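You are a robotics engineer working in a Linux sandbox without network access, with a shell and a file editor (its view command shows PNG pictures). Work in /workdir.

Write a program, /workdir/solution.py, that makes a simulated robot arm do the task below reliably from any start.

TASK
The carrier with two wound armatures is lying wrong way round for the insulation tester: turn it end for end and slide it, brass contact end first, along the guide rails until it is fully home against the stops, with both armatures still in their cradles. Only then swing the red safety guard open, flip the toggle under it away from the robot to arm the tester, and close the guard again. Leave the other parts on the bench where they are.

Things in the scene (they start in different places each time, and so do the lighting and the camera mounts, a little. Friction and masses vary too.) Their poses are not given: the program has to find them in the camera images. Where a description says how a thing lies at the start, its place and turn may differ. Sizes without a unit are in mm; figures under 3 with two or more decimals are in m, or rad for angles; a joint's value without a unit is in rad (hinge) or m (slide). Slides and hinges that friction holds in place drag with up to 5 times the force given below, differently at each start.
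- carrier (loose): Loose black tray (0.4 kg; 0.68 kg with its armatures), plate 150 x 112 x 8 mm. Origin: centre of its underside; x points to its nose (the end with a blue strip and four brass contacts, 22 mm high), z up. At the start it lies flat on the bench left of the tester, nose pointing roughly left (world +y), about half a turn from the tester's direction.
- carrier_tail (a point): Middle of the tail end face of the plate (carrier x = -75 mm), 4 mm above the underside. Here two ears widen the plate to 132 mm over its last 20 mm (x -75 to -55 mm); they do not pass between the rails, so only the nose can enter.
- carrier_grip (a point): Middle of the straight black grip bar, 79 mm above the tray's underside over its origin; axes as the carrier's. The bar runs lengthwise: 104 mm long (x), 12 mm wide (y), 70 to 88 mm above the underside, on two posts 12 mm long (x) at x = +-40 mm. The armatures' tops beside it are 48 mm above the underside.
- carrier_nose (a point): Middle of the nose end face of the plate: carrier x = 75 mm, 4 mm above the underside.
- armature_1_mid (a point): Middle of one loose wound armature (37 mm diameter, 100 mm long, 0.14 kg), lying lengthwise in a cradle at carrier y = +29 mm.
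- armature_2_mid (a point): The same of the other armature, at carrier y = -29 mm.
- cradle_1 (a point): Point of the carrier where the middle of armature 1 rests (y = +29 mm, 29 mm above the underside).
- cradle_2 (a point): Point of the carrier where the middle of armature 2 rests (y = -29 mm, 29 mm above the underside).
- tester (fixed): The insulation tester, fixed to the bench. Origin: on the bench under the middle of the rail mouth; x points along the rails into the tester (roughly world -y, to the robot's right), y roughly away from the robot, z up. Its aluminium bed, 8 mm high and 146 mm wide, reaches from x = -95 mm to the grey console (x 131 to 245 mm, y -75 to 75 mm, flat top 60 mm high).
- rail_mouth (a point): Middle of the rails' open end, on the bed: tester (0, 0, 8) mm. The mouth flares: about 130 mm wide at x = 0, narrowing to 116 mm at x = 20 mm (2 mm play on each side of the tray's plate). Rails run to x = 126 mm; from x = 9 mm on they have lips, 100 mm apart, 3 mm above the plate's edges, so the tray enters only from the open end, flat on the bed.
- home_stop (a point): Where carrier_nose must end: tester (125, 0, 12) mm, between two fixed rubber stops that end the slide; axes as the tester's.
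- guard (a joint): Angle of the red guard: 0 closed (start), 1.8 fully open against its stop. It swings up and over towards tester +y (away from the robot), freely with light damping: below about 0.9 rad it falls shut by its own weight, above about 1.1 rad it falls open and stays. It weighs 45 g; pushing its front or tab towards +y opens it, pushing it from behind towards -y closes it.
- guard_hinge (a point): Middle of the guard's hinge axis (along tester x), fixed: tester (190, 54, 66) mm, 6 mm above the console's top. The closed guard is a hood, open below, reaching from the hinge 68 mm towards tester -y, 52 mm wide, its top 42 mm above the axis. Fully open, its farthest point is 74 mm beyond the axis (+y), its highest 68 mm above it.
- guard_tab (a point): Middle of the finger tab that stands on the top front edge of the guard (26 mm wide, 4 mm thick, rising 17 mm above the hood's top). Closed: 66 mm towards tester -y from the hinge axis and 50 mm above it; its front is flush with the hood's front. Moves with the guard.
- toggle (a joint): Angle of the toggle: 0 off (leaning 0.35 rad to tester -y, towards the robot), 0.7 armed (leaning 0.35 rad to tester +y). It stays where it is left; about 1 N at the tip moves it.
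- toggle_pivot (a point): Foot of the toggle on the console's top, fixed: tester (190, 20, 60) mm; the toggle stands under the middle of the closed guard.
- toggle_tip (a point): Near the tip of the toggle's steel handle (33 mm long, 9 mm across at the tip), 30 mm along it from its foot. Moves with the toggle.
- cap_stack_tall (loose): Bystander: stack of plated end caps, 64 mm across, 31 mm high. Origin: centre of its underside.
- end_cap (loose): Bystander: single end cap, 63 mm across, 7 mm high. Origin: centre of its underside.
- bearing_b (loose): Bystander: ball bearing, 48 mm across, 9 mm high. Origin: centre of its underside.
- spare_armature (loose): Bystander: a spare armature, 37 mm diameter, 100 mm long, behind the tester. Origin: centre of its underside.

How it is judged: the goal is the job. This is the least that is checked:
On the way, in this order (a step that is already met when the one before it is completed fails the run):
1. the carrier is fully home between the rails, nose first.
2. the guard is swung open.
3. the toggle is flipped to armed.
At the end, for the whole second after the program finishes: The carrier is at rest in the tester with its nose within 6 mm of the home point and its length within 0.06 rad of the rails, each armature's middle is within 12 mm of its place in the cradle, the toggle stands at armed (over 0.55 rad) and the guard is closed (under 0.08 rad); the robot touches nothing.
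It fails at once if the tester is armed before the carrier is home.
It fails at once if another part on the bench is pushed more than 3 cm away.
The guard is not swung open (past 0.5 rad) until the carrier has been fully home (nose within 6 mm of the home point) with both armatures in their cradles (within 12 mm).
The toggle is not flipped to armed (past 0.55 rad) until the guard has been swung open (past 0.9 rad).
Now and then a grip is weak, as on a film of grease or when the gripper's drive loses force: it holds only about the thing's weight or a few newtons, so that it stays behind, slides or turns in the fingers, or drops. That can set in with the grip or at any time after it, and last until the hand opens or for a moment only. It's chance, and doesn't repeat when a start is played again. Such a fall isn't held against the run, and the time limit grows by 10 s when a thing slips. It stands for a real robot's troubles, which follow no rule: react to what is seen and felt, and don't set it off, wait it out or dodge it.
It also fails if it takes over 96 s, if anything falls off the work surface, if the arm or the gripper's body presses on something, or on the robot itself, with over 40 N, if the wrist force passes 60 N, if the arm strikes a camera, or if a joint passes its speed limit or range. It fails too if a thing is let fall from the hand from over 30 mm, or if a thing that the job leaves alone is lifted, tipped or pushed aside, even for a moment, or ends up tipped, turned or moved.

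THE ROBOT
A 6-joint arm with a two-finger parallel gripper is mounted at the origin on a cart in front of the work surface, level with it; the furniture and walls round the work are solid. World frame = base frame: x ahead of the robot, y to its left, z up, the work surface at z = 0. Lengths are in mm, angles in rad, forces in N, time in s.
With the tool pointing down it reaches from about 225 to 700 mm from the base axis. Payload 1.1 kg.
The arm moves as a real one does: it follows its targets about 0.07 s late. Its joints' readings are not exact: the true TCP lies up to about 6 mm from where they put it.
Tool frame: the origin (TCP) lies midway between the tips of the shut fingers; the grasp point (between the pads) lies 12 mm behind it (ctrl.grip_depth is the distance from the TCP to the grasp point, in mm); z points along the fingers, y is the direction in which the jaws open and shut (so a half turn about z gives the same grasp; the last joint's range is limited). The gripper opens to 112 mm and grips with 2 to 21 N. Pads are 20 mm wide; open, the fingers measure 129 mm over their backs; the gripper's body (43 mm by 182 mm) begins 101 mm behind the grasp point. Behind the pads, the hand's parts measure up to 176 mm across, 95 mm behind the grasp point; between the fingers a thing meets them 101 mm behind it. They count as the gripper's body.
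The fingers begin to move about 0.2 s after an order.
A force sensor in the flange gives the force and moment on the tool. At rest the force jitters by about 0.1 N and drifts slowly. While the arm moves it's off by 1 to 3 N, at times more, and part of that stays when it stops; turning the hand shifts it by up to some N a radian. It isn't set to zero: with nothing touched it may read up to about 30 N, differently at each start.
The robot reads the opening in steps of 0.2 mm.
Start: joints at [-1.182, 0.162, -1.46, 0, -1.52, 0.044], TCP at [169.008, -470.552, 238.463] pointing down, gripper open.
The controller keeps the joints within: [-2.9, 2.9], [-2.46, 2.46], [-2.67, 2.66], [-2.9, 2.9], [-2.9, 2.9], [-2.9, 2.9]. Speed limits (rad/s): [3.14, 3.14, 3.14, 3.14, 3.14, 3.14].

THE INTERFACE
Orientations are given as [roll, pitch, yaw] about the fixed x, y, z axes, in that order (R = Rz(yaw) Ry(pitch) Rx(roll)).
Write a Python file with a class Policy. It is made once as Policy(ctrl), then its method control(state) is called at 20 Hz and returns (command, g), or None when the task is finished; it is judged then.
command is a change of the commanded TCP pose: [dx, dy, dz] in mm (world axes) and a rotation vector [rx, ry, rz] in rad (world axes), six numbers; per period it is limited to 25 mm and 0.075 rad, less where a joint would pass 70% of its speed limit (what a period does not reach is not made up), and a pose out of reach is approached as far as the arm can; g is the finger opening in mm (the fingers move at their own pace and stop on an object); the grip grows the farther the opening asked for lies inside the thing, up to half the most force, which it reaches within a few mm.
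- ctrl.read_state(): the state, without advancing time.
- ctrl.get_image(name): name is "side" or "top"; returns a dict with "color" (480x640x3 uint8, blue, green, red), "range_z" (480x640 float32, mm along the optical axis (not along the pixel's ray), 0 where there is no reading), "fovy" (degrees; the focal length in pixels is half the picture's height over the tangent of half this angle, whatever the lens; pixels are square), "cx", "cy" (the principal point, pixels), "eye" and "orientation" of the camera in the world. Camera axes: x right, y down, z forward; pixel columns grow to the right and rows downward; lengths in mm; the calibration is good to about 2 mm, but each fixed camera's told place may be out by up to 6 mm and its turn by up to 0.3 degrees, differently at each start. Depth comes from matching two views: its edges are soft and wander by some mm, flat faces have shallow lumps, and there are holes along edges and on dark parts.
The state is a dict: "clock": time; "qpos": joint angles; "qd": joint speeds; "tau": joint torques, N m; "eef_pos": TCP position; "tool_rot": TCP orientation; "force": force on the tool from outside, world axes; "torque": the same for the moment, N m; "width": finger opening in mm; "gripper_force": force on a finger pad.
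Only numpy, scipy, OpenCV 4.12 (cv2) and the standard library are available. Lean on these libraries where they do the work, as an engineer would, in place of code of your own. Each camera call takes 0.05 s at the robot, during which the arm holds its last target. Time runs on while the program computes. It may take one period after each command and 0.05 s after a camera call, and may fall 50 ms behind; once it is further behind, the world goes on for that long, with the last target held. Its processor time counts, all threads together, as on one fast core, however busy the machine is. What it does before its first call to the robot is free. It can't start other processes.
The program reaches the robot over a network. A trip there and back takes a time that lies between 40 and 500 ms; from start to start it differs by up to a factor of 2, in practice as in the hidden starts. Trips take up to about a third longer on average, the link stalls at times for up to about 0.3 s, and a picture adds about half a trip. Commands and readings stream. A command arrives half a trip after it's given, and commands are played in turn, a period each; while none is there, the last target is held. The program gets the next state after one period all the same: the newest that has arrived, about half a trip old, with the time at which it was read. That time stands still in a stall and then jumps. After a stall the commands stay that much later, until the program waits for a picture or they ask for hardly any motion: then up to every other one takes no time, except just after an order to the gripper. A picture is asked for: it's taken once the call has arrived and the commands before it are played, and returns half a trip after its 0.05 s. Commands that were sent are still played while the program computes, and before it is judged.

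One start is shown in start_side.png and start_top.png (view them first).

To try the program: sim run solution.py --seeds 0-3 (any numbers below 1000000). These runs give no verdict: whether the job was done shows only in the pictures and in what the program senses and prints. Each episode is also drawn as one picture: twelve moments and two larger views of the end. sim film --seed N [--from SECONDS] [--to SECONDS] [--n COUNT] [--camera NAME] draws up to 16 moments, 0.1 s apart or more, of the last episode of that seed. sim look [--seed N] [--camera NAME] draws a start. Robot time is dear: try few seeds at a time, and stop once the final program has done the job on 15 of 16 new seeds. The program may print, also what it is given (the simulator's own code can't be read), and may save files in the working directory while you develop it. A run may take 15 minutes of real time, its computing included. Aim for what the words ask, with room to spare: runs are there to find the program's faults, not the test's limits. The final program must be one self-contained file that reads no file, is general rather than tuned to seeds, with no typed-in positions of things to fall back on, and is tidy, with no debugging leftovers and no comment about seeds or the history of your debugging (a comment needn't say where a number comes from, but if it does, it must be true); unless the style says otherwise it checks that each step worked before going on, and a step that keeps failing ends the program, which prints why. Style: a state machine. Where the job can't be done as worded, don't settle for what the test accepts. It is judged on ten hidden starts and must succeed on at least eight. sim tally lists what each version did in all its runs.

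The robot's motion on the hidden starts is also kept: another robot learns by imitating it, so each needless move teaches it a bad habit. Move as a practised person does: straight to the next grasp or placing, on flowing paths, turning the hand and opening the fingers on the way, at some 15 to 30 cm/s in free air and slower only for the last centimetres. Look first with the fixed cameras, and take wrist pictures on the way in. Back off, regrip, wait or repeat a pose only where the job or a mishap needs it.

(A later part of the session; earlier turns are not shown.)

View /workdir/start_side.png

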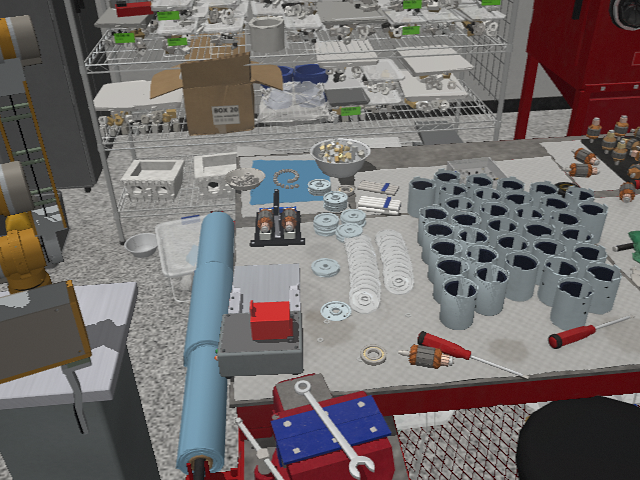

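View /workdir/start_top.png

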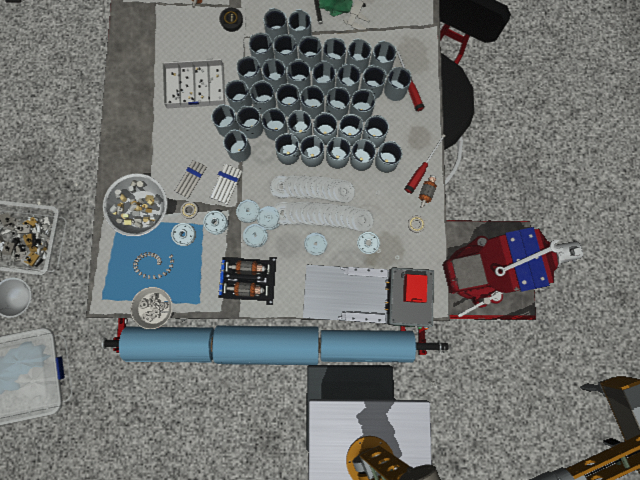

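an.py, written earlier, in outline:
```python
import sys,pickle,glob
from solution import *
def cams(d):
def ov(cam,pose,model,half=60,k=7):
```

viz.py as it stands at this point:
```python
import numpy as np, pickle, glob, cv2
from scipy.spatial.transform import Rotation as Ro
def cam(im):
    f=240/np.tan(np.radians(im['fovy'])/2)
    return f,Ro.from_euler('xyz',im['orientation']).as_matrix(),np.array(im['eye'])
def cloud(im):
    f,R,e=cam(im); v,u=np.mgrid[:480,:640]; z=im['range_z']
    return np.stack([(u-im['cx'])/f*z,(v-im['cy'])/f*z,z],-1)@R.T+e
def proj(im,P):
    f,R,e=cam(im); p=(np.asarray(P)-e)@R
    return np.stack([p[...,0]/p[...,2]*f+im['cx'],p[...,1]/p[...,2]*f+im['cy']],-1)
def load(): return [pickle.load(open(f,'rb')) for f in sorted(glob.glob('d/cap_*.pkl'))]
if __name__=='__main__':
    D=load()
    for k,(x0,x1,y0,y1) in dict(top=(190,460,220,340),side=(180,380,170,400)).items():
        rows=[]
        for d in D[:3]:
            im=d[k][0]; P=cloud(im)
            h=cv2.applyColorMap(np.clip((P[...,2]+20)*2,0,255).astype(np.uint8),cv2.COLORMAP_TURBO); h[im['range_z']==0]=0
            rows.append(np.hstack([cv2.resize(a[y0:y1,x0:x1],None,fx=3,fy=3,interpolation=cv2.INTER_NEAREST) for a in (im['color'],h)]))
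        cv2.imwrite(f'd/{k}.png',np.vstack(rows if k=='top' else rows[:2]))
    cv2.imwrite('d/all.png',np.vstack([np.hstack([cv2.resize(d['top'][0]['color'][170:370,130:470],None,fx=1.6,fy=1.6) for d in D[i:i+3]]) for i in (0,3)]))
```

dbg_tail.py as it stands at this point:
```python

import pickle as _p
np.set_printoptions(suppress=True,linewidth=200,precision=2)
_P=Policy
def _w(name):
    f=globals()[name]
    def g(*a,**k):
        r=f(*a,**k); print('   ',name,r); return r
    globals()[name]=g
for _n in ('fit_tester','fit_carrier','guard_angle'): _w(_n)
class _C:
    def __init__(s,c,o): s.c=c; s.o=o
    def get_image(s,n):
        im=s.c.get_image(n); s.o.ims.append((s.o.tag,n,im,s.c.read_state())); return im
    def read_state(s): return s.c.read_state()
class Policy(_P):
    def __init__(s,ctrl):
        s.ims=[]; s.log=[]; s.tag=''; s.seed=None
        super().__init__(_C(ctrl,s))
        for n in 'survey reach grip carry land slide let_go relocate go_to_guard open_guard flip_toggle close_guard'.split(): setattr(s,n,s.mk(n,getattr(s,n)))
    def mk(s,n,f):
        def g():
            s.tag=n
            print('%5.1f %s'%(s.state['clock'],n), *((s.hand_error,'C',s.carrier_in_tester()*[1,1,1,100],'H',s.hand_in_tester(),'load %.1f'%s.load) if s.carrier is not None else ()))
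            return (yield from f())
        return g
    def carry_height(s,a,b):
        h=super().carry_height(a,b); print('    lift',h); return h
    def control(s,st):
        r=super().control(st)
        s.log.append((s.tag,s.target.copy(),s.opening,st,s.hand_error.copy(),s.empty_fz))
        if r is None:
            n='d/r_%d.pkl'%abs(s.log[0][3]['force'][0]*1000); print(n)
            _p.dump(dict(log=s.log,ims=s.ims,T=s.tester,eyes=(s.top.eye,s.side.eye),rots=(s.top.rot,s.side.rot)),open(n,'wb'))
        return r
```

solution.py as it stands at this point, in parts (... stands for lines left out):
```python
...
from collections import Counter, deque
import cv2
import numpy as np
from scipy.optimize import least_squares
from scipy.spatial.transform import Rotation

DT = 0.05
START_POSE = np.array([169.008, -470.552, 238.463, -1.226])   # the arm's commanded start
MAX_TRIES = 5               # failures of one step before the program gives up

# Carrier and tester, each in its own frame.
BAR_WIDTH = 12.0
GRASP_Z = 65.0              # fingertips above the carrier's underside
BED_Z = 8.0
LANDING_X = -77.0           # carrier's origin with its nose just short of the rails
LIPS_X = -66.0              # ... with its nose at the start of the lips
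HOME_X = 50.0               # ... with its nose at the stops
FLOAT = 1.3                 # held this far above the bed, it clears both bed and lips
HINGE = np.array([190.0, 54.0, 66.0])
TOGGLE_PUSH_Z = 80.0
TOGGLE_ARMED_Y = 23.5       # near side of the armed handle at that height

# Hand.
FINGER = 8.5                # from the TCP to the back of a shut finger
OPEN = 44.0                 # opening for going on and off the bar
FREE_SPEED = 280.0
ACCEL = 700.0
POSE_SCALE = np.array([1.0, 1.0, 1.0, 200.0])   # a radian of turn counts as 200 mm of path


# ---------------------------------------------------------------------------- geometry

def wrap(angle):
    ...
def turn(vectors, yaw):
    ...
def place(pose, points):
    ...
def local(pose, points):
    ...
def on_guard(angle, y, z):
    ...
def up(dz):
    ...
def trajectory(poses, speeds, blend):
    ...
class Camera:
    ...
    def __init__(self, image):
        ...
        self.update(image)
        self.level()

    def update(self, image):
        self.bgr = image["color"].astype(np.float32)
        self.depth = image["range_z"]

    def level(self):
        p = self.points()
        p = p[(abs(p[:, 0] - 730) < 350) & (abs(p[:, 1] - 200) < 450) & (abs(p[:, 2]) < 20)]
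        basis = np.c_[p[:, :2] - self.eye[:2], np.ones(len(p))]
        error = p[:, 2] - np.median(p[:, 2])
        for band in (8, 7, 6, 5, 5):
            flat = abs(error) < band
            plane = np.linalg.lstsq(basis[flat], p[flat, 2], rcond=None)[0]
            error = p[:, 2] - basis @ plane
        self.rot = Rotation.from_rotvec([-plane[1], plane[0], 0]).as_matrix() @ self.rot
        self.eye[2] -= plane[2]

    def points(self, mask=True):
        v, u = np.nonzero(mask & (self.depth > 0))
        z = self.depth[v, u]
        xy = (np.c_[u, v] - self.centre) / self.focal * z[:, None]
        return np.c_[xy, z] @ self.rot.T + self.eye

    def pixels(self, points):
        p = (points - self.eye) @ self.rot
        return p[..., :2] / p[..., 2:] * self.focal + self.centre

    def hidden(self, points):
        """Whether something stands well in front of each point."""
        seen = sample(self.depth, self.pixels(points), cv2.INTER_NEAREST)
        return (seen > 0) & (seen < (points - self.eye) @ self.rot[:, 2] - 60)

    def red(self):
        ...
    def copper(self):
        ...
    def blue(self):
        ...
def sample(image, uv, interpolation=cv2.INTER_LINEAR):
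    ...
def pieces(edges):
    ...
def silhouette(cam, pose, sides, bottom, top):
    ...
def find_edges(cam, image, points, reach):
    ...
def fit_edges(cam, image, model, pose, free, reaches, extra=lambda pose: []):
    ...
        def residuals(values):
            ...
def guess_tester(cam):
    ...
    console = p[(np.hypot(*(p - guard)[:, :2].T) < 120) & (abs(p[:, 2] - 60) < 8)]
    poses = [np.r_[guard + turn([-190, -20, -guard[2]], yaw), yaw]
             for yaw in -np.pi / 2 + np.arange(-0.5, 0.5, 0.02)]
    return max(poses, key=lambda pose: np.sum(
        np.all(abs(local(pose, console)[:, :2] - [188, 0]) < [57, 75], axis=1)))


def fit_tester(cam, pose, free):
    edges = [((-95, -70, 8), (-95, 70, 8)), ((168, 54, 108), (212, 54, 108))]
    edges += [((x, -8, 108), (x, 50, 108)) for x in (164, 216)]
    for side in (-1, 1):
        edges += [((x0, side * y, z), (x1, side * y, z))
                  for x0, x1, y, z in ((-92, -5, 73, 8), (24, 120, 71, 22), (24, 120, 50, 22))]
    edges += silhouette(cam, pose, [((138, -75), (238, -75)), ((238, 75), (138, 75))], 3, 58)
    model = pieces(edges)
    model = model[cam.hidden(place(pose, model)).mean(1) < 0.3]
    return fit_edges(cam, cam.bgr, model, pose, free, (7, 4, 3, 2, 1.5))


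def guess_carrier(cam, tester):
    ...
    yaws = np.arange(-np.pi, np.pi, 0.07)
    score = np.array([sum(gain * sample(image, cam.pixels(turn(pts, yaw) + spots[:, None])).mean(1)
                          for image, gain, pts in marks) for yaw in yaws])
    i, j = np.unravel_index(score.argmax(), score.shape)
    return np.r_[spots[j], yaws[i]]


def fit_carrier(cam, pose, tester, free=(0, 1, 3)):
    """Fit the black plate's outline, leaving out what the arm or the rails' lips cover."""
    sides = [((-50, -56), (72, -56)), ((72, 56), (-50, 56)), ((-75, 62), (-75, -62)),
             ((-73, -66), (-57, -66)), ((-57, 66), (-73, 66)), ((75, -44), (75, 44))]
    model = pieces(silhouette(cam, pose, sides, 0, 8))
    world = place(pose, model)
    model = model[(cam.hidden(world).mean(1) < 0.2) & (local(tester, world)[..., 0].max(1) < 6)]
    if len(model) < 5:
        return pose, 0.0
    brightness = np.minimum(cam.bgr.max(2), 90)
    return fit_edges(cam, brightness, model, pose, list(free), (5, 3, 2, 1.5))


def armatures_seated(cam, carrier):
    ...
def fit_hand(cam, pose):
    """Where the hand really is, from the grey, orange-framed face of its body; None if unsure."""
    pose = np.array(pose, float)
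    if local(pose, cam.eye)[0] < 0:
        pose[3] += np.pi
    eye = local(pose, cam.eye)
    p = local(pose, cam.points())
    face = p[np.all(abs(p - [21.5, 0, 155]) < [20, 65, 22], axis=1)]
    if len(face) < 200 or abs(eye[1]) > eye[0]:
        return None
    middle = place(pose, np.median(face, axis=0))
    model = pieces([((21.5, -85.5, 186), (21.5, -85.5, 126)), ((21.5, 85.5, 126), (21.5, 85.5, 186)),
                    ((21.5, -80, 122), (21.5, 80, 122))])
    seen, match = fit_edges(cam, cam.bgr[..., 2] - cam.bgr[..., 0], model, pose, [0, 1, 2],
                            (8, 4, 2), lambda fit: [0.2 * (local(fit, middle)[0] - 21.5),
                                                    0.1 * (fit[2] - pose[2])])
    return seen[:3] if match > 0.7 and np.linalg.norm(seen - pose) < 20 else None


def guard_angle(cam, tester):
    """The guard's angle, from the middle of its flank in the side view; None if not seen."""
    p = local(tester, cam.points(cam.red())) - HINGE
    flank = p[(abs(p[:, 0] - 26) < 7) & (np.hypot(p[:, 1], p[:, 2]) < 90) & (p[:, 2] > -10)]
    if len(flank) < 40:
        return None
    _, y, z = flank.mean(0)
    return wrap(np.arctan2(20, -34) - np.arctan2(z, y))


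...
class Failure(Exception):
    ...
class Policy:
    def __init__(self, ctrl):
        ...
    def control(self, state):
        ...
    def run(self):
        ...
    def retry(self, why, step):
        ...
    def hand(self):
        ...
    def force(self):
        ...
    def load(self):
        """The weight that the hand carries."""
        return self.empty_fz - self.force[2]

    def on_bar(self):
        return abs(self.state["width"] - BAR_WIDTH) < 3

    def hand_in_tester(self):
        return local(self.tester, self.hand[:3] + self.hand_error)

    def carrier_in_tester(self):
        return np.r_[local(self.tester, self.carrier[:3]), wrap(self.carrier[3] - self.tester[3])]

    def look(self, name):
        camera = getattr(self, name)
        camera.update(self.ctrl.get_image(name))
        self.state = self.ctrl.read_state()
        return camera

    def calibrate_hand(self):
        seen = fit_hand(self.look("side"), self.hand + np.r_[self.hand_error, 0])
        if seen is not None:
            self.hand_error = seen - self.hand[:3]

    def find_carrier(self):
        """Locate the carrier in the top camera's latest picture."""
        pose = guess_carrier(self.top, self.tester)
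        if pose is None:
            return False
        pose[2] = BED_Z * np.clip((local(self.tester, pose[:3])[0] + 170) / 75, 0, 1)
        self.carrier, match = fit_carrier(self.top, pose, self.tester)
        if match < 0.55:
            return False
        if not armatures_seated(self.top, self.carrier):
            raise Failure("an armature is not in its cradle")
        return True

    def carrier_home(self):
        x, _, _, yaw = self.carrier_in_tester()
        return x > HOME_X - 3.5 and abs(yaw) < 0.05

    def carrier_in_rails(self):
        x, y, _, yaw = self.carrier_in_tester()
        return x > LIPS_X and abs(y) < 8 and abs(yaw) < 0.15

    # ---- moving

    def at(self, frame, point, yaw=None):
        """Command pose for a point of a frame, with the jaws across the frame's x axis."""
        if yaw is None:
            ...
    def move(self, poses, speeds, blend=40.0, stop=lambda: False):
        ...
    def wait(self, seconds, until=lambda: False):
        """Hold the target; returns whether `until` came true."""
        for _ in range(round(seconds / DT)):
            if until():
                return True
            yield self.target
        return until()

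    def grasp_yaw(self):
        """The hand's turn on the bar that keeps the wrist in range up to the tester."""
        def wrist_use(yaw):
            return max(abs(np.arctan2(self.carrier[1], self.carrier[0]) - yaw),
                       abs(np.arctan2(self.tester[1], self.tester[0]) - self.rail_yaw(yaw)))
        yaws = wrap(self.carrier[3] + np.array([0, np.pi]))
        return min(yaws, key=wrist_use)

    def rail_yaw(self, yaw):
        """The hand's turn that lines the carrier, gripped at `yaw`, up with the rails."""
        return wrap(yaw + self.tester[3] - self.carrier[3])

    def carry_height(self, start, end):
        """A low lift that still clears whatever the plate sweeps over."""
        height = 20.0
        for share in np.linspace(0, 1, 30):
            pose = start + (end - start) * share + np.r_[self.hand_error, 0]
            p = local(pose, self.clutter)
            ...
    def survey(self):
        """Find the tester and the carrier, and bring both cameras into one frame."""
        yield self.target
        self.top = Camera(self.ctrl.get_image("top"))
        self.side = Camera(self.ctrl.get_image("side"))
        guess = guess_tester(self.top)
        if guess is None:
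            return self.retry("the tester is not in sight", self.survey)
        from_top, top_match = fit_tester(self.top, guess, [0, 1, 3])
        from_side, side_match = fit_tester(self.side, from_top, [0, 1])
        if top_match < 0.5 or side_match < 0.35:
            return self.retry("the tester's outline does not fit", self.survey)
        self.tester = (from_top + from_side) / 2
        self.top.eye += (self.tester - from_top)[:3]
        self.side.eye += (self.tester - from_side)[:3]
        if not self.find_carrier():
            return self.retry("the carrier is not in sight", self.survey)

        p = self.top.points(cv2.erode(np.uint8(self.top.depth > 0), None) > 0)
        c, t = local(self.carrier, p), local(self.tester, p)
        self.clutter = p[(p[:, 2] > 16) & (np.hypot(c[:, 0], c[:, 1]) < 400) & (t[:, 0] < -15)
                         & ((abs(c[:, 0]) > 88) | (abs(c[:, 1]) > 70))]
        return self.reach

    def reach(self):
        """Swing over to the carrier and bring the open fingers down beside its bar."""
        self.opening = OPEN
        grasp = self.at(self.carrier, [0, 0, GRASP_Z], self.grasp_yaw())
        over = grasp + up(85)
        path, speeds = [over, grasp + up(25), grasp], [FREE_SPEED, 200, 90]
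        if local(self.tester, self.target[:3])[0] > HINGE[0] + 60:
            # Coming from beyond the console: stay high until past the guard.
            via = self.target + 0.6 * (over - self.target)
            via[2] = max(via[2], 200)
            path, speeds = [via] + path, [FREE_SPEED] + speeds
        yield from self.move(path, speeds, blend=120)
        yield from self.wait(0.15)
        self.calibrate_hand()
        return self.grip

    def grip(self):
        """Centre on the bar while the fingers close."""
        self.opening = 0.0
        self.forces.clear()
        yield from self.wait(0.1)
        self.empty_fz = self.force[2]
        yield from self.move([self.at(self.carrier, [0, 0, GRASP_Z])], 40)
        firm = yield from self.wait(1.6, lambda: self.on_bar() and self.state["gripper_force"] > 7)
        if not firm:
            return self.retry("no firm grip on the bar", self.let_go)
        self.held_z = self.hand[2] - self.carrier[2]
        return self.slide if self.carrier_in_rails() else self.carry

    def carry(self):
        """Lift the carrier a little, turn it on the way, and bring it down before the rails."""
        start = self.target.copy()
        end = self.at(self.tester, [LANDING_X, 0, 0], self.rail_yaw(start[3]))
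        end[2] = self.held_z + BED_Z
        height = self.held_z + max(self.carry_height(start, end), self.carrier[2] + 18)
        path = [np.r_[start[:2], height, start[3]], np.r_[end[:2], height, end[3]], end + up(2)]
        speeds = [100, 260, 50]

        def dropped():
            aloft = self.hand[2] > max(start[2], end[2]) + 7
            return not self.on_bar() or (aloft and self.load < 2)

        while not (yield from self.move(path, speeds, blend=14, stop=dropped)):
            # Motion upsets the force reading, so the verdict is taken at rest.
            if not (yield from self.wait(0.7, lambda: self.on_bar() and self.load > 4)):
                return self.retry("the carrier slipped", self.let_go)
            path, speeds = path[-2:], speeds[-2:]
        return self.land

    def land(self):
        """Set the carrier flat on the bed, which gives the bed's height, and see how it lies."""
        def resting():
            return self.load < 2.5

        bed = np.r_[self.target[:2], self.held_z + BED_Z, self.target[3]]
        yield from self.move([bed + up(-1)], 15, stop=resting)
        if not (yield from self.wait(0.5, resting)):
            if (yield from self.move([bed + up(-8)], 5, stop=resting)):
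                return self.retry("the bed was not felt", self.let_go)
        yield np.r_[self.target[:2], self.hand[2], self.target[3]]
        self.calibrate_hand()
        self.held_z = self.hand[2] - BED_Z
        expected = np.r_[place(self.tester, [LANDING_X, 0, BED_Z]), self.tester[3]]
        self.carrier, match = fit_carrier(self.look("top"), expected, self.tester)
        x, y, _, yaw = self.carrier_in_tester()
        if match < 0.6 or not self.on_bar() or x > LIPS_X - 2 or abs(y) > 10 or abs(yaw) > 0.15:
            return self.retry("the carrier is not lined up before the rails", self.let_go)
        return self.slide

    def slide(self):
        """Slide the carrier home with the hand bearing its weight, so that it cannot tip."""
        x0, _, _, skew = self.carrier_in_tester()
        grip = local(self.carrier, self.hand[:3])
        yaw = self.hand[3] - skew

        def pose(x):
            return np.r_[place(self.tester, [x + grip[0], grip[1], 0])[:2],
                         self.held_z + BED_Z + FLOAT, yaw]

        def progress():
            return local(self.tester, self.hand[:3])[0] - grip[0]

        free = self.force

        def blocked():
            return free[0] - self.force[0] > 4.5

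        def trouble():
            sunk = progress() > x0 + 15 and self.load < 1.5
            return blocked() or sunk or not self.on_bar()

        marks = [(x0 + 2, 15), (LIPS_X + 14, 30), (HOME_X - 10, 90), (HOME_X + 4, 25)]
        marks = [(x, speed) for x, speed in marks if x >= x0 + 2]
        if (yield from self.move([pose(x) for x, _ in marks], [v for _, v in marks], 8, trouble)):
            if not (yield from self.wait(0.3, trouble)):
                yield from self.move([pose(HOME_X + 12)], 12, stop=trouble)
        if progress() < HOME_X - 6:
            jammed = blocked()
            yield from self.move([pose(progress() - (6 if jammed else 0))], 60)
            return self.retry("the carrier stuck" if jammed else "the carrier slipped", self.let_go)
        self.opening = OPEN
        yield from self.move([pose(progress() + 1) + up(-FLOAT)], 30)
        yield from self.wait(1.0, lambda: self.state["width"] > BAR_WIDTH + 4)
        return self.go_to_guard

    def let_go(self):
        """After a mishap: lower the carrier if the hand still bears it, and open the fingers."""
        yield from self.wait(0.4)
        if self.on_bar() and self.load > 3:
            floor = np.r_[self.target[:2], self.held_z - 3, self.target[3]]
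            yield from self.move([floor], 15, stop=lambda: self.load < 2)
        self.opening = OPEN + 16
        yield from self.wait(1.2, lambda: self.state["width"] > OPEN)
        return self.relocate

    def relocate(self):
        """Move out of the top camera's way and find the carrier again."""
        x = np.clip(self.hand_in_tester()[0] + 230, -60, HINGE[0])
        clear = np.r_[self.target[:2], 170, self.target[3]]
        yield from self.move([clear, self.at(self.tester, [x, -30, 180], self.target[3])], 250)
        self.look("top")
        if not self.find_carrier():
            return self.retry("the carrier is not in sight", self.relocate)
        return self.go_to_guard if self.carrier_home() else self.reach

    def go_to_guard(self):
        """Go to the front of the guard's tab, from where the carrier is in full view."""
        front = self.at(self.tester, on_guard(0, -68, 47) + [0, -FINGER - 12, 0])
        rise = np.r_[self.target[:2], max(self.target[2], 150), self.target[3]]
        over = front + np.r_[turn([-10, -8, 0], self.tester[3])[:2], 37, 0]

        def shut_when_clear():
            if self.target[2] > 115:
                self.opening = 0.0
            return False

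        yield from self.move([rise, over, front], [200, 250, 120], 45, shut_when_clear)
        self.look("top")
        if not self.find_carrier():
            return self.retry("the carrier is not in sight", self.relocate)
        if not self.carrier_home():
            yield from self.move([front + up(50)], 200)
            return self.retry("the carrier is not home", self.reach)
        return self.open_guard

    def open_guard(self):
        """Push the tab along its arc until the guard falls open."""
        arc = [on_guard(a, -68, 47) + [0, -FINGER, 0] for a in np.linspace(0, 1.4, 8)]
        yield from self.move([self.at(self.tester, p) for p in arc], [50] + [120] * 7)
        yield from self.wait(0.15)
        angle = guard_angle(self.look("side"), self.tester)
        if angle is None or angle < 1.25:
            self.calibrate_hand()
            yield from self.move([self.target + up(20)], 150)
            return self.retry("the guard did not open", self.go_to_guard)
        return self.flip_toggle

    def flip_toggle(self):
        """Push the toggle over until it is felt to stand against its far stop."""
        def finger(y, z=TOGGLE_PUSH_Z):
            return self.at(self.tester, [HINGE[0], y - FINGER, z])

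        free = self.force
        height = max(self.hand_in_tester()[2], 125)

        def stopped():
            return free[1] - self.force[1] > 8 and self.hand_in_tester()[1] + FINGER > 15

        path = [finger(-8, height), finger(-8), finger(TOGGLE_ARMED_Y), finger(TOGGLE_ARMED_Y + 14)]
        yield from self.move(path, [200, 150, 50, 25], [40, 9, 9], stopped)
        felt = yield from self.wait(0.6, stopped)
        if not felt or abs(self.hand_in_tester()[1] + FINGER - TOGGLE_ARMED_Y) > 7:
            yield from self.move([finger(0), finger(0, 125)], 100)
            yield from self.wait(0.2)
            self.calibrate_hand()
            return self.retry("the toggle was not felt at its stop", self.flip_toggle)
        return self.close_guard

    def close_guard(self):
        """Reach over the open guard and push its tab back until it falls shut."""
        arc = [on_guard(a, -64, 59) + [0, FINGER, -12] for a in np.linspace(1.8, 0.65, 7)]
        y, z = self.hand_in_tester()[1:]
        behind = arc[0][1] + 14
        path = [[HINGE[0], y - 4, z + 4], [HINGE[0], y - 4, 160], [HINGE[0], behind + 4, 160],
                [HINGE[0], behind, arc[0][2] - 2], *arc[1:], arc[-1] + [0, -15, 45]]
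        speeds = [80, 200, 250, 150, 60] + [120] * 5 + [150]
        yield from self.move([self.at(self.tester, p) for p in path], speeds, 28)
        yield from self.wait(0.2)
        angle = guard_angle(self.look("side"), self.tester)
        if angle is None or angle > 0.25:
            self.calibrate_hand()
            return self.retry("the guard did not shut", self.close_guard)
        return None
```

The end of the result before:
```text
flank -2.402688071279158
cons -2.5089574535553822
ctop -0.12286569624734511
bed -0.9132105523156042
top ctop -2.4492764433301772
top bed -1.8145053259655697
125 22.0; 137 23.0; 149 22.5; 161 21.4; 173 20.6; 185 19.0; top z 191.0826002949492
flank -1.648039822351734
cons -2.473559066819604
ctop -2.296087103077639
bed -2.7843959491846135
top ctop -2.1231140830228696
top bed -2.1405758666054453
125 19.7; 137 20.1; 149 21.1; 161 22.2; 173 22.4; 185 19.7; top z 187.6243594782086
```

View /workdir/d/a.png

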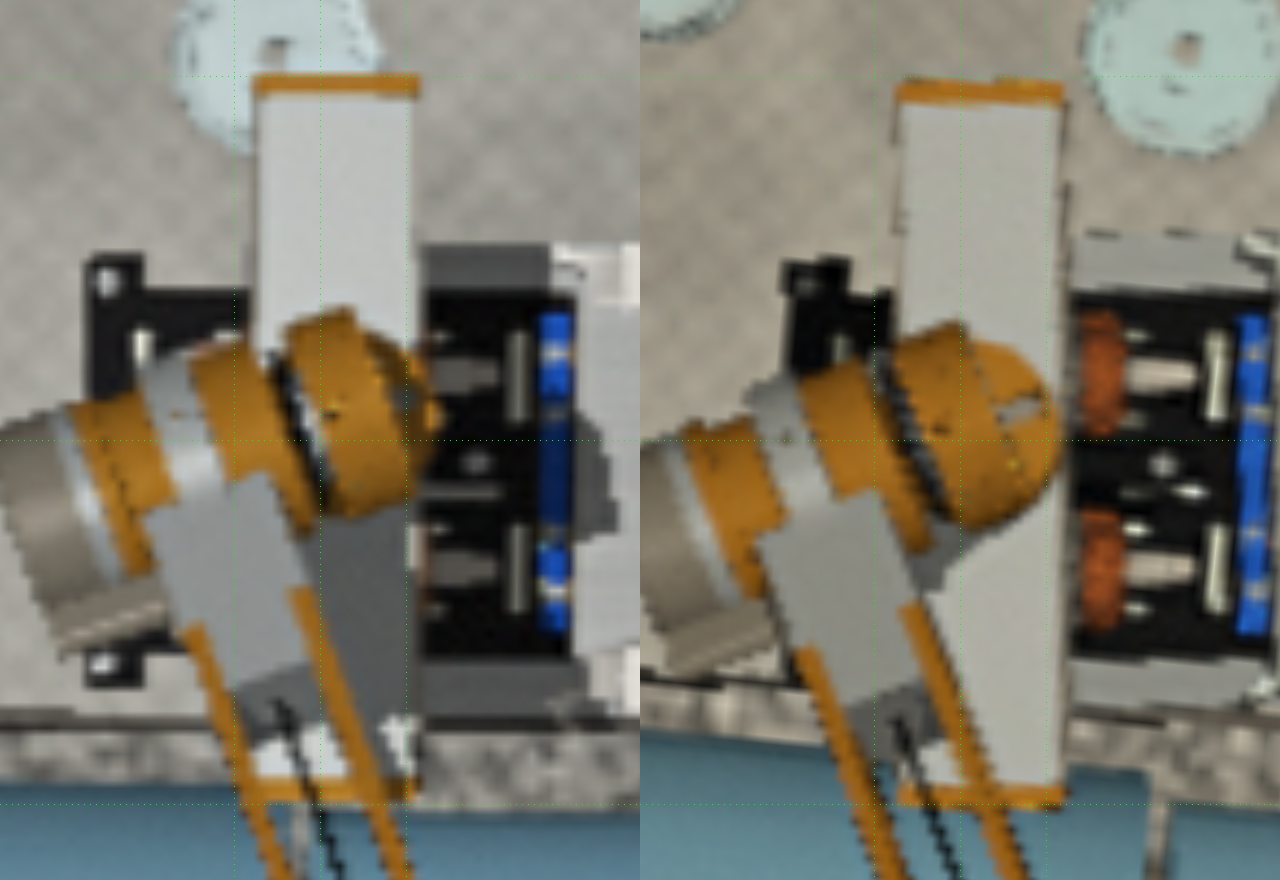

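```bash
cd /workdir; cat > an3.py <<'E'
from an import *
from viz import load
out=[]
for k in('top','side'):
    S=np.zeros((150,150));N=S.copy()
    for d in load():
        for im in d[k]:
            c=Camera(im); p=c.points(); i=((1200-p[:,0])/7).astype(int); j=((750-p[:,1])/7).astype(int); m=(i>=0)&(i<150)&(j>=0)&(j<150)
            np.add.at(S,(i[m],j[m]),p[m,2]);np.add.at(N,(i[m],j[m]),1)
    H=S/np.maximum(N,1); out.append(cv2.resize(cv2.applyColorMap(np.clip((H+4)*32,0,255).astype(np.uint8),cv2.COLORMAP_TURBO),None,fx=6,fy=6,interpolation=0))
cv2.imwrite('d/a.png',np.hstack(out))
for d in load():
    t=Camera(d['top'][0]);s=Camera(d['side'][0]); T=fit_tester(t,guess_tester(t),[0,1,3])[0]; T2=fit_tester(s,T,[0,1])[0]; o=[]
    for c,P in((t,T),(s,T2)):
        p=local(P,c.points())
        for cc,h,ax in(([190,-45,60],[35,18,12],2),([-50,0,8],[35,50,12],2),([-130,0,0],[20,40,12],2),([150,115,0],[60,20,12],2),([216,20,85],[15,22,12],0),([245,0,30],[15,55,15],0))[:4 if c is t else 6]: o.append(np.median(p[np.all(abs(p-cc)<h,1),ax])-cc[ax])
    print(np.array(o))
E
python3 an3.py
```

View /workdir/d/a.png

```text
[-2.41 -1.39 -1.62 -2.5  -2.79 -1.25 -0.83 -0.51 -3.68 -1.61]
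[-2.02 -2.02 -2.2  -1.9  -0.03 -0.73 -1.39  0.02 -0.82 -1.69]
[-1.92 -2.1  -2.09 -1.69 -1.65 -3.16 -1.26 -1.2  -3.54 -3.72]
[-1.82 -1.91 -0.62 -1.3   0.67 -1.08  0.94 -0.5  -3.15 -3.06]
[-1.67 -1.5   0.18 -1.32 -1.06 -2.66 -1.64  0.41 -1.98 -2.74]
[-1.4  -3.53 -1.72 -2.39  1.34 -1.53 -0.29 -0.34 -2.42 -2.97]
```

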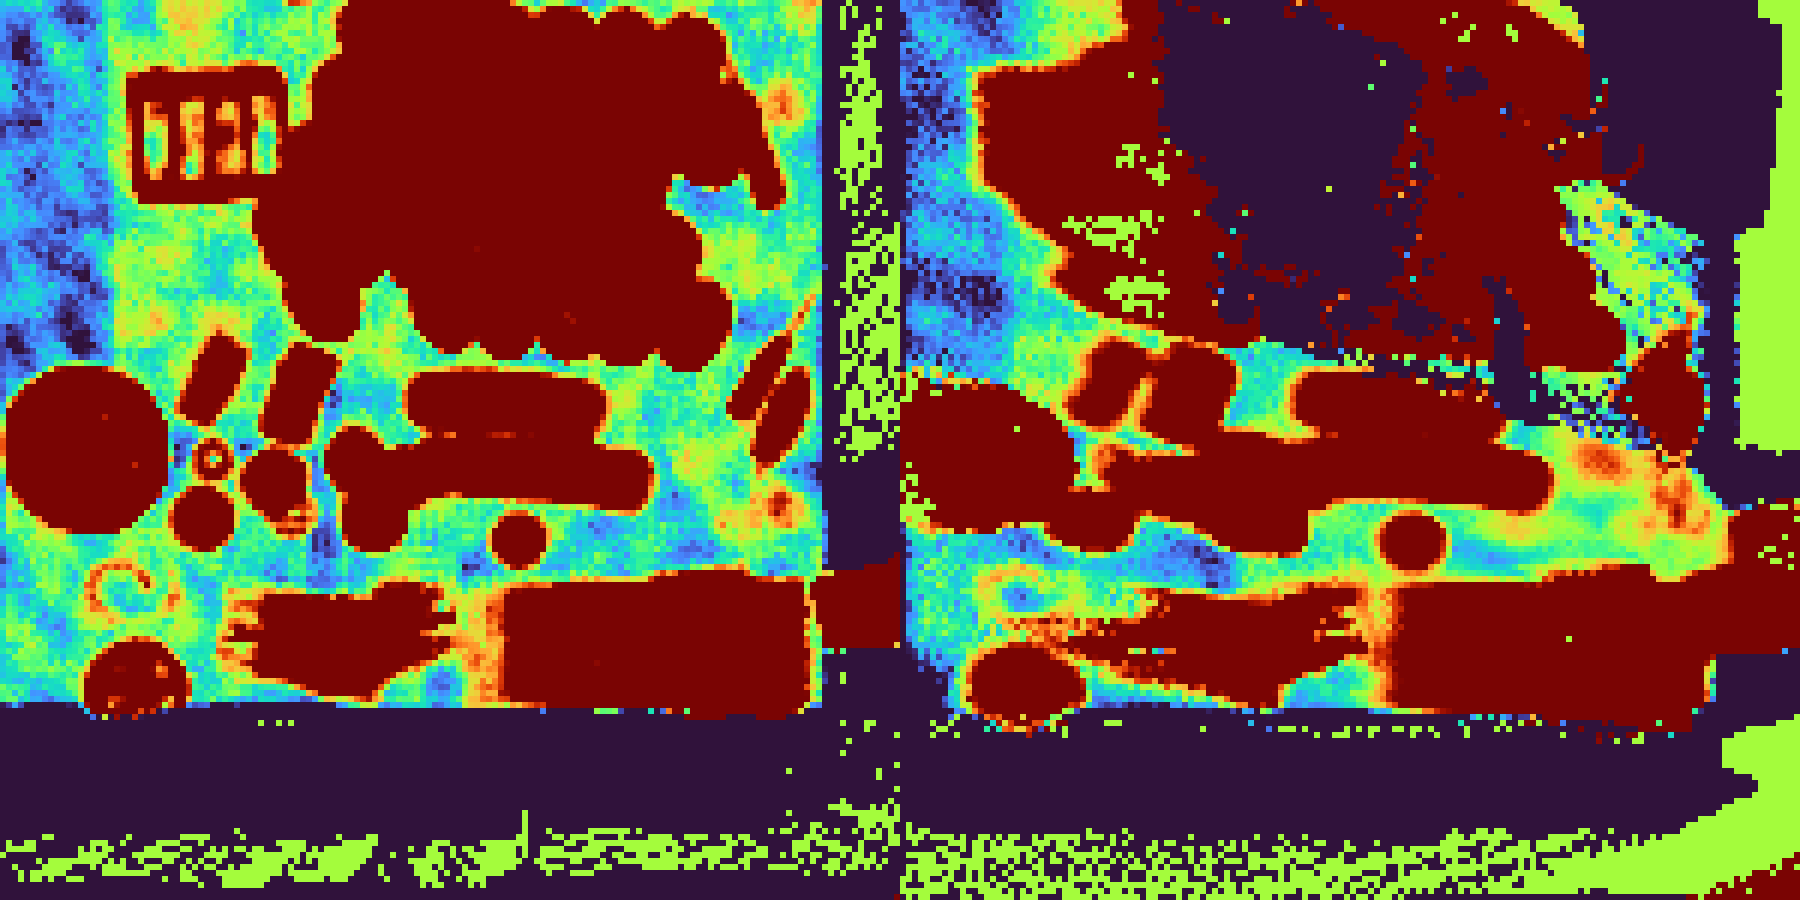

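```bash
cd /workdir; cat > ed.py <<'E'
import re
s=open('solution.py').read()
def rep(a,b):
    global s
    assert s.count(a)==1,(s.count(a),a); s=s.replace(a,b)
def between(a,b,new):
    global s
    i=s.index(a); j=s.index(b,i) if b else len(s); s=s[:i]+new+s[j:]
rep('''LANDING_X = -77.0           # carrier's origin with its nose just short of the rails''','''ENTRY_X = -86.0             # carrier's origin with its nose just short of the rails''')
rep('''# Carrier and tester, each in its own frame.
''','''COVER_Z = 1.8               # the bench's covering, which the cameras see, lies this high

# Carrier and tester, each in its own frame.
''')
rep('OPEN = 44.0 ','OPEN = 52.0 ')
rep('FREE_SPEED = 280.0','WRIST_RANGE = 2.6           # of the last joint, with a margin\nFREE_SPEED = 320.0')
between('    def level(self):','    def pixels','''    def level(self):
        p = self.points(depth=cv2.medianBlur(self.depth, 5))[::3]
        p = p[(abs(p[:, 0] - 730) < 350) & (abs(p[:, 1] - 200) < 450) & (abs(p[:, 2]) < 20)]
        basis = np.c_[p[:, :2] - self.eye[:2], np.ones(len(p))]
        error = p[:, 2] - np.percentile(p[:, 2], 35)
        for band in (6, 5, 4, 3, 3, 3):
            flat = abs(error) < band
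            plane = np.linalg.lstsq(basis[flat], p[flat, 2], rcond=None)[0]
            error = p[:, 2] - basis @ plane
        self.rot = Rotation.from_rotvec([-plane[1], plane[0], 0]).as_matrix() @ self.rot
        self.eye[2] += COVER_Z - plane[2]

    def points(self, mask=True, depth=None):
        depth = self.depth if depth is None else depth
        v, u = np.nonzero(mask & (depth > 0))
        z = depth[v, u]
        xy = (np.c_[u, v] - self.centre) / self.focal * z[:, None]
        return np.c_[xy, z] @ self.rot.T + self.eye

''')
rep('COVER_Z = 1.8 ','COVER_Z = 1.4 ')
rep('''        """Whether something stands well in front of each point."""''','''        """Whether something stands in front of each point."""''')
rep('self.rot[:, 2] - 60)','self.rot[:, 2] - 30)')
rep(''',
             ((-73, -66), (-57, -66)), ((-57, 66), (-73, 66)), ((75, -44), (75, 44))]''',''',
             ((-73, -66), (-57, -66)), ((-57, 66), (-73, 66)), ((-55, -65), (-55, -58)),
             ((-55, 58), (-55, 65))]''')
rep('def fit_carrier(cam, pose, tester, free=(0, 1, 3)):','def fit_carrier(cam, pose, tester):')
rep('''    return fit_edges(cam, brightness, model, pose, list(free), (5, 3, 2, 1.5))
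''','''    return fit_edges(cam, brightness, model, pose, [0, 1, 3], (5, 3, 2, 1.5))


def fit_nose(cam, pose):
    """Position of a carrier whose nose faces the camera, from its blue strip and contacts."""
    blueness = cam.bgr[..., 0] - cam.bgr[..., 2]
    ends = [((75, -48, 10), (75, -48, 21)), ((75, 48, 21), (75, 48, 10)),
            ((75, 46, 8), (75, -46, 8))]
    contacts = []
    for y in (-36, -18, 18, 36):
        contacts += [((75.5, y - 5, 19), (75.5, y - 5, 11)), ((75.5, y + 5, 11), (75.5, y + 5, 19))]
    pose, _ = fit_edges(cam, blueness, pieces(ends), pose, [0, 1], (7, 4))
    return fit_edges(cam, blueness, pieces(ends + contacts), pose, [0, 1], (2, 1.5))
''')
between('    face = p[np.all','def guard_angle','''    face = p[np.all(abs(p - [20, 0, 155]) < [20, 65, 22], axis=1)]
    if len(face) < 200 or abs(eye[1]) > eye[0]:
        return None
    middle = place(pose, face.mean(0))
    model = pieces([((20, -85.5, 186), (20, -85.5, 128)), ((20, 85.5, 128), (20, 85.5, 186)),
                    ((20, -80, 123), (20, 80, 123))])

    def depth_and_height(fit):
        return [0.25 * (local(fit, middle)[0] - 20), 0.08 * (fit[2] - pose[2])]

    orange = cam.bgr[..., 2] - cam.bgr[..., 0]
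    seen, match = fit_edges(cam, orange, model, pose, [0, 1, 2], (8, 4, 3), depth_and_height)
    return seen[:3] if match > 0.7 and np.linalg.norm(seen - pose) < 20 else None


''')
between('    def calibrate_hand','    def find_carrier','''    def look_at_hand(self):
        """Take a side picture and correct the hand's reading by it."""
        camera = self.look("side")
        seen = fit_hand(camera, self.hand + np.r_[self.hand_error, 0])
        if seen is not None:
            self.hand_error = seen - self.hand[:3]

''')
rep('''    def carrier_in_rails(self):
        x, y, _, yaw = self.carrier_in_tester()
        return x > LIPS_X and abs(y) < 8 and abs(yaw) < 0.15
''','''    def carrier_at_rails(self):
        x, y, _, yaw = self.carrier_in_tester()
        return x > ENTRY_X + 6 and abs(y) < 12 and abs(yaw) < 0.2
''')
between('    def grasp_yaw','    def rail_yaw','''    def grasp_yaw(self):
        """The hand's turn on the bar that asks least of the wrist and keeps it in range."""
        def wrist(position, yaw):
            return np.arctan2(position[1], position[0]) - yaw

        def cost(yaw):
            now, grasp = wrist(self.target, self.target[3]), wrist(self.carrier, yaw)
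            end = wrist(self.tester, self.rail_yaw(yaw))
            return max(abs(grasp), abs(end), WRIST_RANGE), abs(grasp - now) + abs(end - grasp)

        return min(wrap(self.carrier[3] + np.array([0, np.pi])), key=cost)

''')
rep('fit_tester(self.side, from_top, [0, 1])','fit_tester(self.side, from_top)')
rep('fit_tester(self.top, guess, [0, 1, 3])','fit_tester(self.top, guess)')
rep('def fit_tester(cam, pose, free):','def fit_tester(cam, pose):')
rep('model, pose, free, (7, 4, 3, 2, 1.5))','model, pose, [0, 1, 3], (7, 4, 3, 2, 1.5))')
rep('''        self.tester = (from_top + from_side) / 2
        self.top.eye += (self.tester - from_top)[:3]
        self.side.eye += (self.tester - from_side)[:3]
''','''        self.tester = np.r_[(from_top + from_side)[:3] / 2, (2 * from_top[3] + from_side[3]) / 3]
        self.top.eye += (self.tester - from_top)[:3]
        self.side.eye += (self.tester - from_side)[:3]
''')
between('    def reach(self):',None,'''    def reach(self):
        """Swing over to the carrier and bring the open fingers down beside its bar."""
        self.opening = OPEN
        grasp = self.at(self.carrier, [0, 0, GRASP_Z], self.grasp_yaw())
        yield from self.move([grasp + up(105), grasp], [FREE_SPEED, 110], blend=72)
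        yield from self.wait(0.15)
        self.look_at_hand()
        return self.grip

    def grip(self):
        """Centre on the bar while the fingers close."""
        self.opening = 0.0
        self.forces.clear()
        yield from self.move([self.at(self.carrier, [0, 0, GRASP_Z])], 50)
        yield from self.wait(0.1)
        self.empty_fz = self.force[2]
        firm = yield from self.wait(1.6, lambda: self.on_bar() and self.state["gripper_force"] > 7)
        if not firm:
            return self.retry("no firm grip on the bar", self.let_go)
        self.held_z = self.hand[2] - self.carrier[2]
        return self.take_weight if self.carrier_at_rails() else self.carry

    def carry(self):
        """Lift the carrier a little, turn it on the way, and bring it down before the rails."""
        start = self.target.copy()
        end = self.at(self.tester, [ENTRY_X, 0, 0], self.rail_yaw(start[3]))
        end[2] = self.held_z + BED_Z + FLOAT
        height = self.held_z + max(self.carry_height(start, end), self.carrier[2] + 18)
        path = [np.r_[start[:2], height, start[3]], np.r_[end[:2], height, end[3]], end]
        speeds = [100, 270, 50]

        def dropped():
            aloft = self.hand[2] > max(start[2], end[2]) + 6
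            return not self.on_bar() or (aloft and self.load < 2)

        while not (yield from self.move(path, speeds, blend=14, stop=dropped)):
            # Motion upsets the force reading, so the verdict is taken at rest.
            if not (yield from self.wait(0.7, lambda: self.on_bar() and self.load > 4)):
                return self.retry("the carrier slipped", self.let_go)
            path, speeds = path[-2:], speeds[-2:]
        return self.line_up

    def line_up(self):
        """See exactly where the held carrier's nose is."""
        yield from self.wait(0.3)
        self.look_at_hand()
        under_hand = np.r_[(self.hand[:3] + self.hand_error)[:2], self.hand[2] - self.held_z,
                           self.tester[3] + wrap(2 * (self.hand[3] - self.tester[3])) / 2]
        self.carrier, match = fit_nose(self.side, under_hand)
        if match < 0.7 or not self.on_bar():
            return self.retry("the carrier does not hang straight", self.let_go)
        self.forces.clear()
        yield self.target
        if self.load < 3.5:
            self.held_z = self.hand[2] - BED_Z
            return self.retry("the carrier has sunk onto the bed", self.take_weight)
        return self.slide

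    def take_weight(self):
        """Raise a carrier that rests on the bed just clear of it."""
        yield from self.move([np.r_[self.target[:2], self.held_z + BED_Z + 2.5, self.target[3]]], 40)
        if not (yield from self.wait(2.0, lambda: self.load > 4)):
            return self.retry("the carrier slipped", self.let_go)
        if self.carrier_in_tester()[0] > LIPS_X + 4:
            return self.slide
        entry = self.at(self.tester, [ENTRY_X, 0, 0])
        entry[2] = self.held_z + BED_Z + FLOAT
        yield from self.move([entry], 50)
        return self.line_up

    def slide(self):
        """Slide the carrier home with the hand bearing its weight, so that it cannot tip."""
        grip = local(self.carrier, self.hand[:3])
        yaw = self.hand[3] - self.carrier_in_tester()[3]
        free, weight = self.force, self.load

        def pose(x):
            return np.r_[place(self.tester, [x + grip[0], grip[1], 0])[:2],
                         self.held_z + BED_Z + FLOAT, yaw]

        def progress():
            return local(self.tester, self.hand[:3])[0] - grip[0]

        def blocked():
            return free[0] - self.force[0] > (2.5 if progress() > HOME_X - 4 else 4.0)

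        def trouble():
            return blocked() or self.load < min(weight - 4, 1.5) or not self.on_bar()

        x0 = progress()
        marks = [(x0 + 2, 20), (LIPS_X + 16, 35), (HOME_X - 8, 100), (HOME_X + 4, 30)]
        marks = [(x, speed) for x, speed in marks if x >= x0 + 2]
        if (yield from self.move([pose(x) for x, _ in marks], [v for _, v in marks], 8, trouble)):
            if not (yield from self.wait(0.4, trouble)):
                yield from self.move([pose(HOME_X + 12)], 10, stop=trouble)
        if progress() < HOME_X - 4:
            jammed = blocked()
            yield from self.move([pose(progress() - (8 if jammed else 0))], 100)
            return self.retry("the carrier stuck" if jammed else "the carrier slipped", self.let_go)
        self.opening = OPEN
        yield from self.move([pose(progress() + 1) + up(-FLOAT)], 30)
        yield from self.wait(1.0, lambda: self.state["width"] > BAR_WIDTH + 2)
        return self.go_to_guard

    def let_go(self):
        """After a mishap: lower the carrier if the hand still bears it, and open the fingers."""
        yield from self.wait(0.4)
        if self.on_bar() and self.load > 3:
            over_bed = self.hand_in_tester()[0] > -95
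            floor = np.r_[self.target[:2], self.held_z + BED_Z * over_bed - 1.5, self.target[3]]
            yield from self.move([floor], 15, stop=lambda: self.load < 3)
        if self.state["width"] > 4:
            self.opening = OPEN
            yield from self.wait(1.2, lambda: self.state["width"] > OPEN - 20)
        return self.relocate

    def relocate(self):
        """Move out of the top camera's way and find the carrier again."""
        x = np.clip(self.hand_in_tester()[0] + 230, -60, HINGE[0])
        clear = np.r_[self.target[:2], 165, self.target[3]]
        aside = self.at(self.tester, [x, -30, 175], self.target[3])
        yield from self.move([clear, aside], [200, 280], blend=55)
        self.look("top")
        if not self.find_carrier():
            return self.retry("the carrier is not in sight", self.relocate)
        return self.go_to_guard if self.carrier_home() else self.reach

    def go_to_guard(self):
        """Go to the guard's front, from where the carrier is in full view, and check it."""
        front = self.at(self.tester, on_guard(0, -68, 33) + [0, -FINGER - 12, 0])
        rise = np.r_[self.target[:2], max(self.target[2], 140), self.target[3]]
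        over = np.r_[front[:2] + turn([-10, -8, 0], self.tester[3])[:2], rise[2], front[3]]
        for pose in trajectory([self.target, rise, over, front], [200, 250, 120], 38):
            if pose[2] > 110:
                self.opening = 0.0
            yield pose
        self.look("top")
        if not self.find_carrier():
            return self.retry("the carrier is not in sight", self.relocate)
        if not self.carrier_home():
            yield from self.move([front + up(60)], 200)
            return self.retry("the carrier is not home", self.reach)
        return self.open_guard

    def open_guard(self):
        """Push the guard's front over until it falls open.

        The fingertip climbs the front as it goes: pressed towards the hinge, it would lock.
        """
        arc = [on_guard(a, -68, 33 + 13 * a) + [0, -FINGER, 0] for a in np.linspace(0, 1.3, 7)]
        path = [self.at(self.tester, p) for p in arc + [arc[-1] + [0, 12, 14]]]
        pushed = yield from self.move(path, [60] + [120] * 7, stop=self.force_guard(15))
        yield from self.wait(0.15)
        self.look_at_hand()
        angle = guard_angle(self.side, self.tester)
        if not pushed or angle is None or angle < 1.3:
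            yield from self.move([self.at(self.tester, [*self.hand_in_tester()[:2], 170])], 150)
            return self.retry("the guard did not open", self.go_to_guard)
        return self.flip_toggle

    def flip_toggle(self):
        """Push the toggle over until it is felt to stand against its far stop."""
        def finger(y, z=TOGGLE_PUSH_Z):
            return self.at(self.tester, [HINGE[0], y - FINGER, z])

        def short_of_stop():
            return TOGGLE_ARMED_Y - FINGER - self.hand_in_tester()[1]

        free, knocked, drag = self.force, self.force_guard(14), 0.0

        def stopped():
            nonlocal drag
            push = free[1] - self.force[1]
            if 4 < short_of_stop() < 14 and self.hand_in_tester()[2] < TOGGLE_PUSH_Z + 8:
                drag = max(drag, push)
            return knocked() or (short_of_stop() < 4 and push > drag + 3.5)

        path = [finger(-8, 150), finger(-8), finger(TOGGLE_ARMED_Y + 3)]
        if (yield from self.move(path, [220, 150, 45], [55, 9], stopped)):
            yield from self.move([finger(TOGGLE_ARMED_Y + 16)], 7, stop=stopped)
        if not stopped() or abs(short_of_stop()) > 6:
            y = min(self.hand_in_tester()[1] + FINGER - 8, 0)
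            yield from self.move([finger(y, self.hand_in_tester()[2]), finger(y, 150)], 150, 10)
            yield from self.wait(0.2)
            self.look_at_hand()
            still_open = (guard_angle(self.side, self.tester) or 0) > 1.3
            return self.retry("the toggle was not felt at its stop",
                              self.flip_toggle if still_open else self.go_to_guard)
        return self.close_guard

    def close_guard(self):
        """Reach over the open guard and push its tab back until it falls shut."""
        arc = [on_guard(a, -64, 59) + [0, FINGER, -12] for a in np.linspace(1.8, 0.65, 7)]
        x, y, z = self.hand_in_tester()
        behind, above = arc[0][1] + 14, max(z + 10, 152)
        path = [[x, y - 4, z + 3], [x, y - 4, above], [HINGE[0], behind + 4, above],
                [HINGE[0], behind, arc[0][2] - 2], *arc[1:], arc[-1] + [0, -15, 35]]
        speeds = [100, 200, 250, 150, 70] + [120] * 5 + [150]
        yield from self.move([self.at(self.tester, p) for p in path], speeds, 28)
        yield from self.wait(0.2)
        self.look_at_hand()
        angle = guard_angle(self.side, self.tester)
        if angle is None or angle > 0.2:
            return self.retry("the guard did not shut", self.close_guard)
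        return None
''')
rep('''    def hand_in_tester(self):''','''    def force_guard(self, limit):
        """A test of whether the force has changed by more than `limit` from now."""
        free = self.force
        return lambda: np.linalg.norm(self.force - free) > limit

    def hand_in_tester(self):''')
open('solution.py','w').write(s)
E
python3 ed.py; sed -i 's/carry land slide/carry line_up take_weight slide/; s/(.fit_tester.,.fit_carrier.,/("fit_tester","fit_carrier","fit_nose",/' dbg_tail.py
cat > an4.py <<'E'
from an import *
for f in sys.argv[1:]:
    d=pickle.load(open(f,'rb')); ims=d['ims']; t=Camera(ims[0][2]); s=Camera(ims[1][2])
    a,ma=fit_tester(t,guess_tester(t)); b,mb=fit_tester(s,a); T=(a+b)/2; t.eye+=(T-a)[:3]; s.eye+=(T-b)[:3]
    print(a,b,(a-b)[3]*100,ma,mb, fit_carrier(t,guess_carrier(t,T),T))
    for tag,n,im,st in ims:
        if tag=='land':
            c=t if n=='top' else s; c.update(im); e=np.r_[place(T,[-72,0,8]),T[3]]
            p,m=fit_carrier(c,e,T) if n=='top' else fit_nose(c,e); print(n,local(T,p[:3]),(p[3]-T[3])*100,m,local(T,st['eef_pos']))
            if n=='side': print('hand',local(T,fit_hand(c,np.r_[st['eef_pos'],st['tool_rot'][2]])))
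E
python3 an4.py d/r_6515.pkl d/r_1821.pkl; sed -i 's/,\[0,1,3\])/)/; s/,T,\[0,1\])/,T)/' an3.py; python3 an3.py
```

```text
[442.9   57.13   0.    -1.57] [442.18  57.42   0.    -1.57] 0.30741443590105444 0.875 0.8292682926829268 (array([469.92, 273.68,   0.  ,   1.74]), np.float64(1.0))
side [-71.32   0.28   8.  ] 0.0 1.0 [-79.43  -3.75  71.17]
hand [-74.33  -0.66  71.86]
top [-68.81   1.14   8.  ] -0.9568329311679058 0.9090909090909091 [-79.48  -3.76  71.18]
[439.54 120.46   0.    -1.49] [445.88 116.38   0.    -1.49] 0.01822438801779569 1.0 0.813953488372093 (array([455.12, 420.8 ,   0.  ,   1.39]), np.float64(1.0))
side [-88.87  16.42   8.  ] 0.0 0.5714285714285714 [-76.4   -4.53  70.44]
hand [-74.3   -2.24  72.66]
top [-65.29  -2.97   8.  ] 0.4496803551725881 0.9 [-76.38  -4.54  70.44]
[ 0.46  1.2   0.93  0.04 -1.01  0.59  1.12  1.13 -1.56  0.26]
[0.82 0.62 0.45 0.58 1.67 1.13 0.39 1.82 1.51 0.4 ]
[ 0.85  0.35  0.43  0.76  0.48 -0.99  0.82  0.7  -0.92 -0.97]
[ 1.19  0.7   1.81  1.18  2.51  0.7   2.96  1.25 -0.98 -0.78]
[ 1.11  0.96  2.62  1.13  0.97 -0.74  0.16  2.36  0.05 -0.82]
[ 1.14 -1.1   0.67  0.02  3.22  0.41  1.4   1.33 -0.04 -1.03]
```

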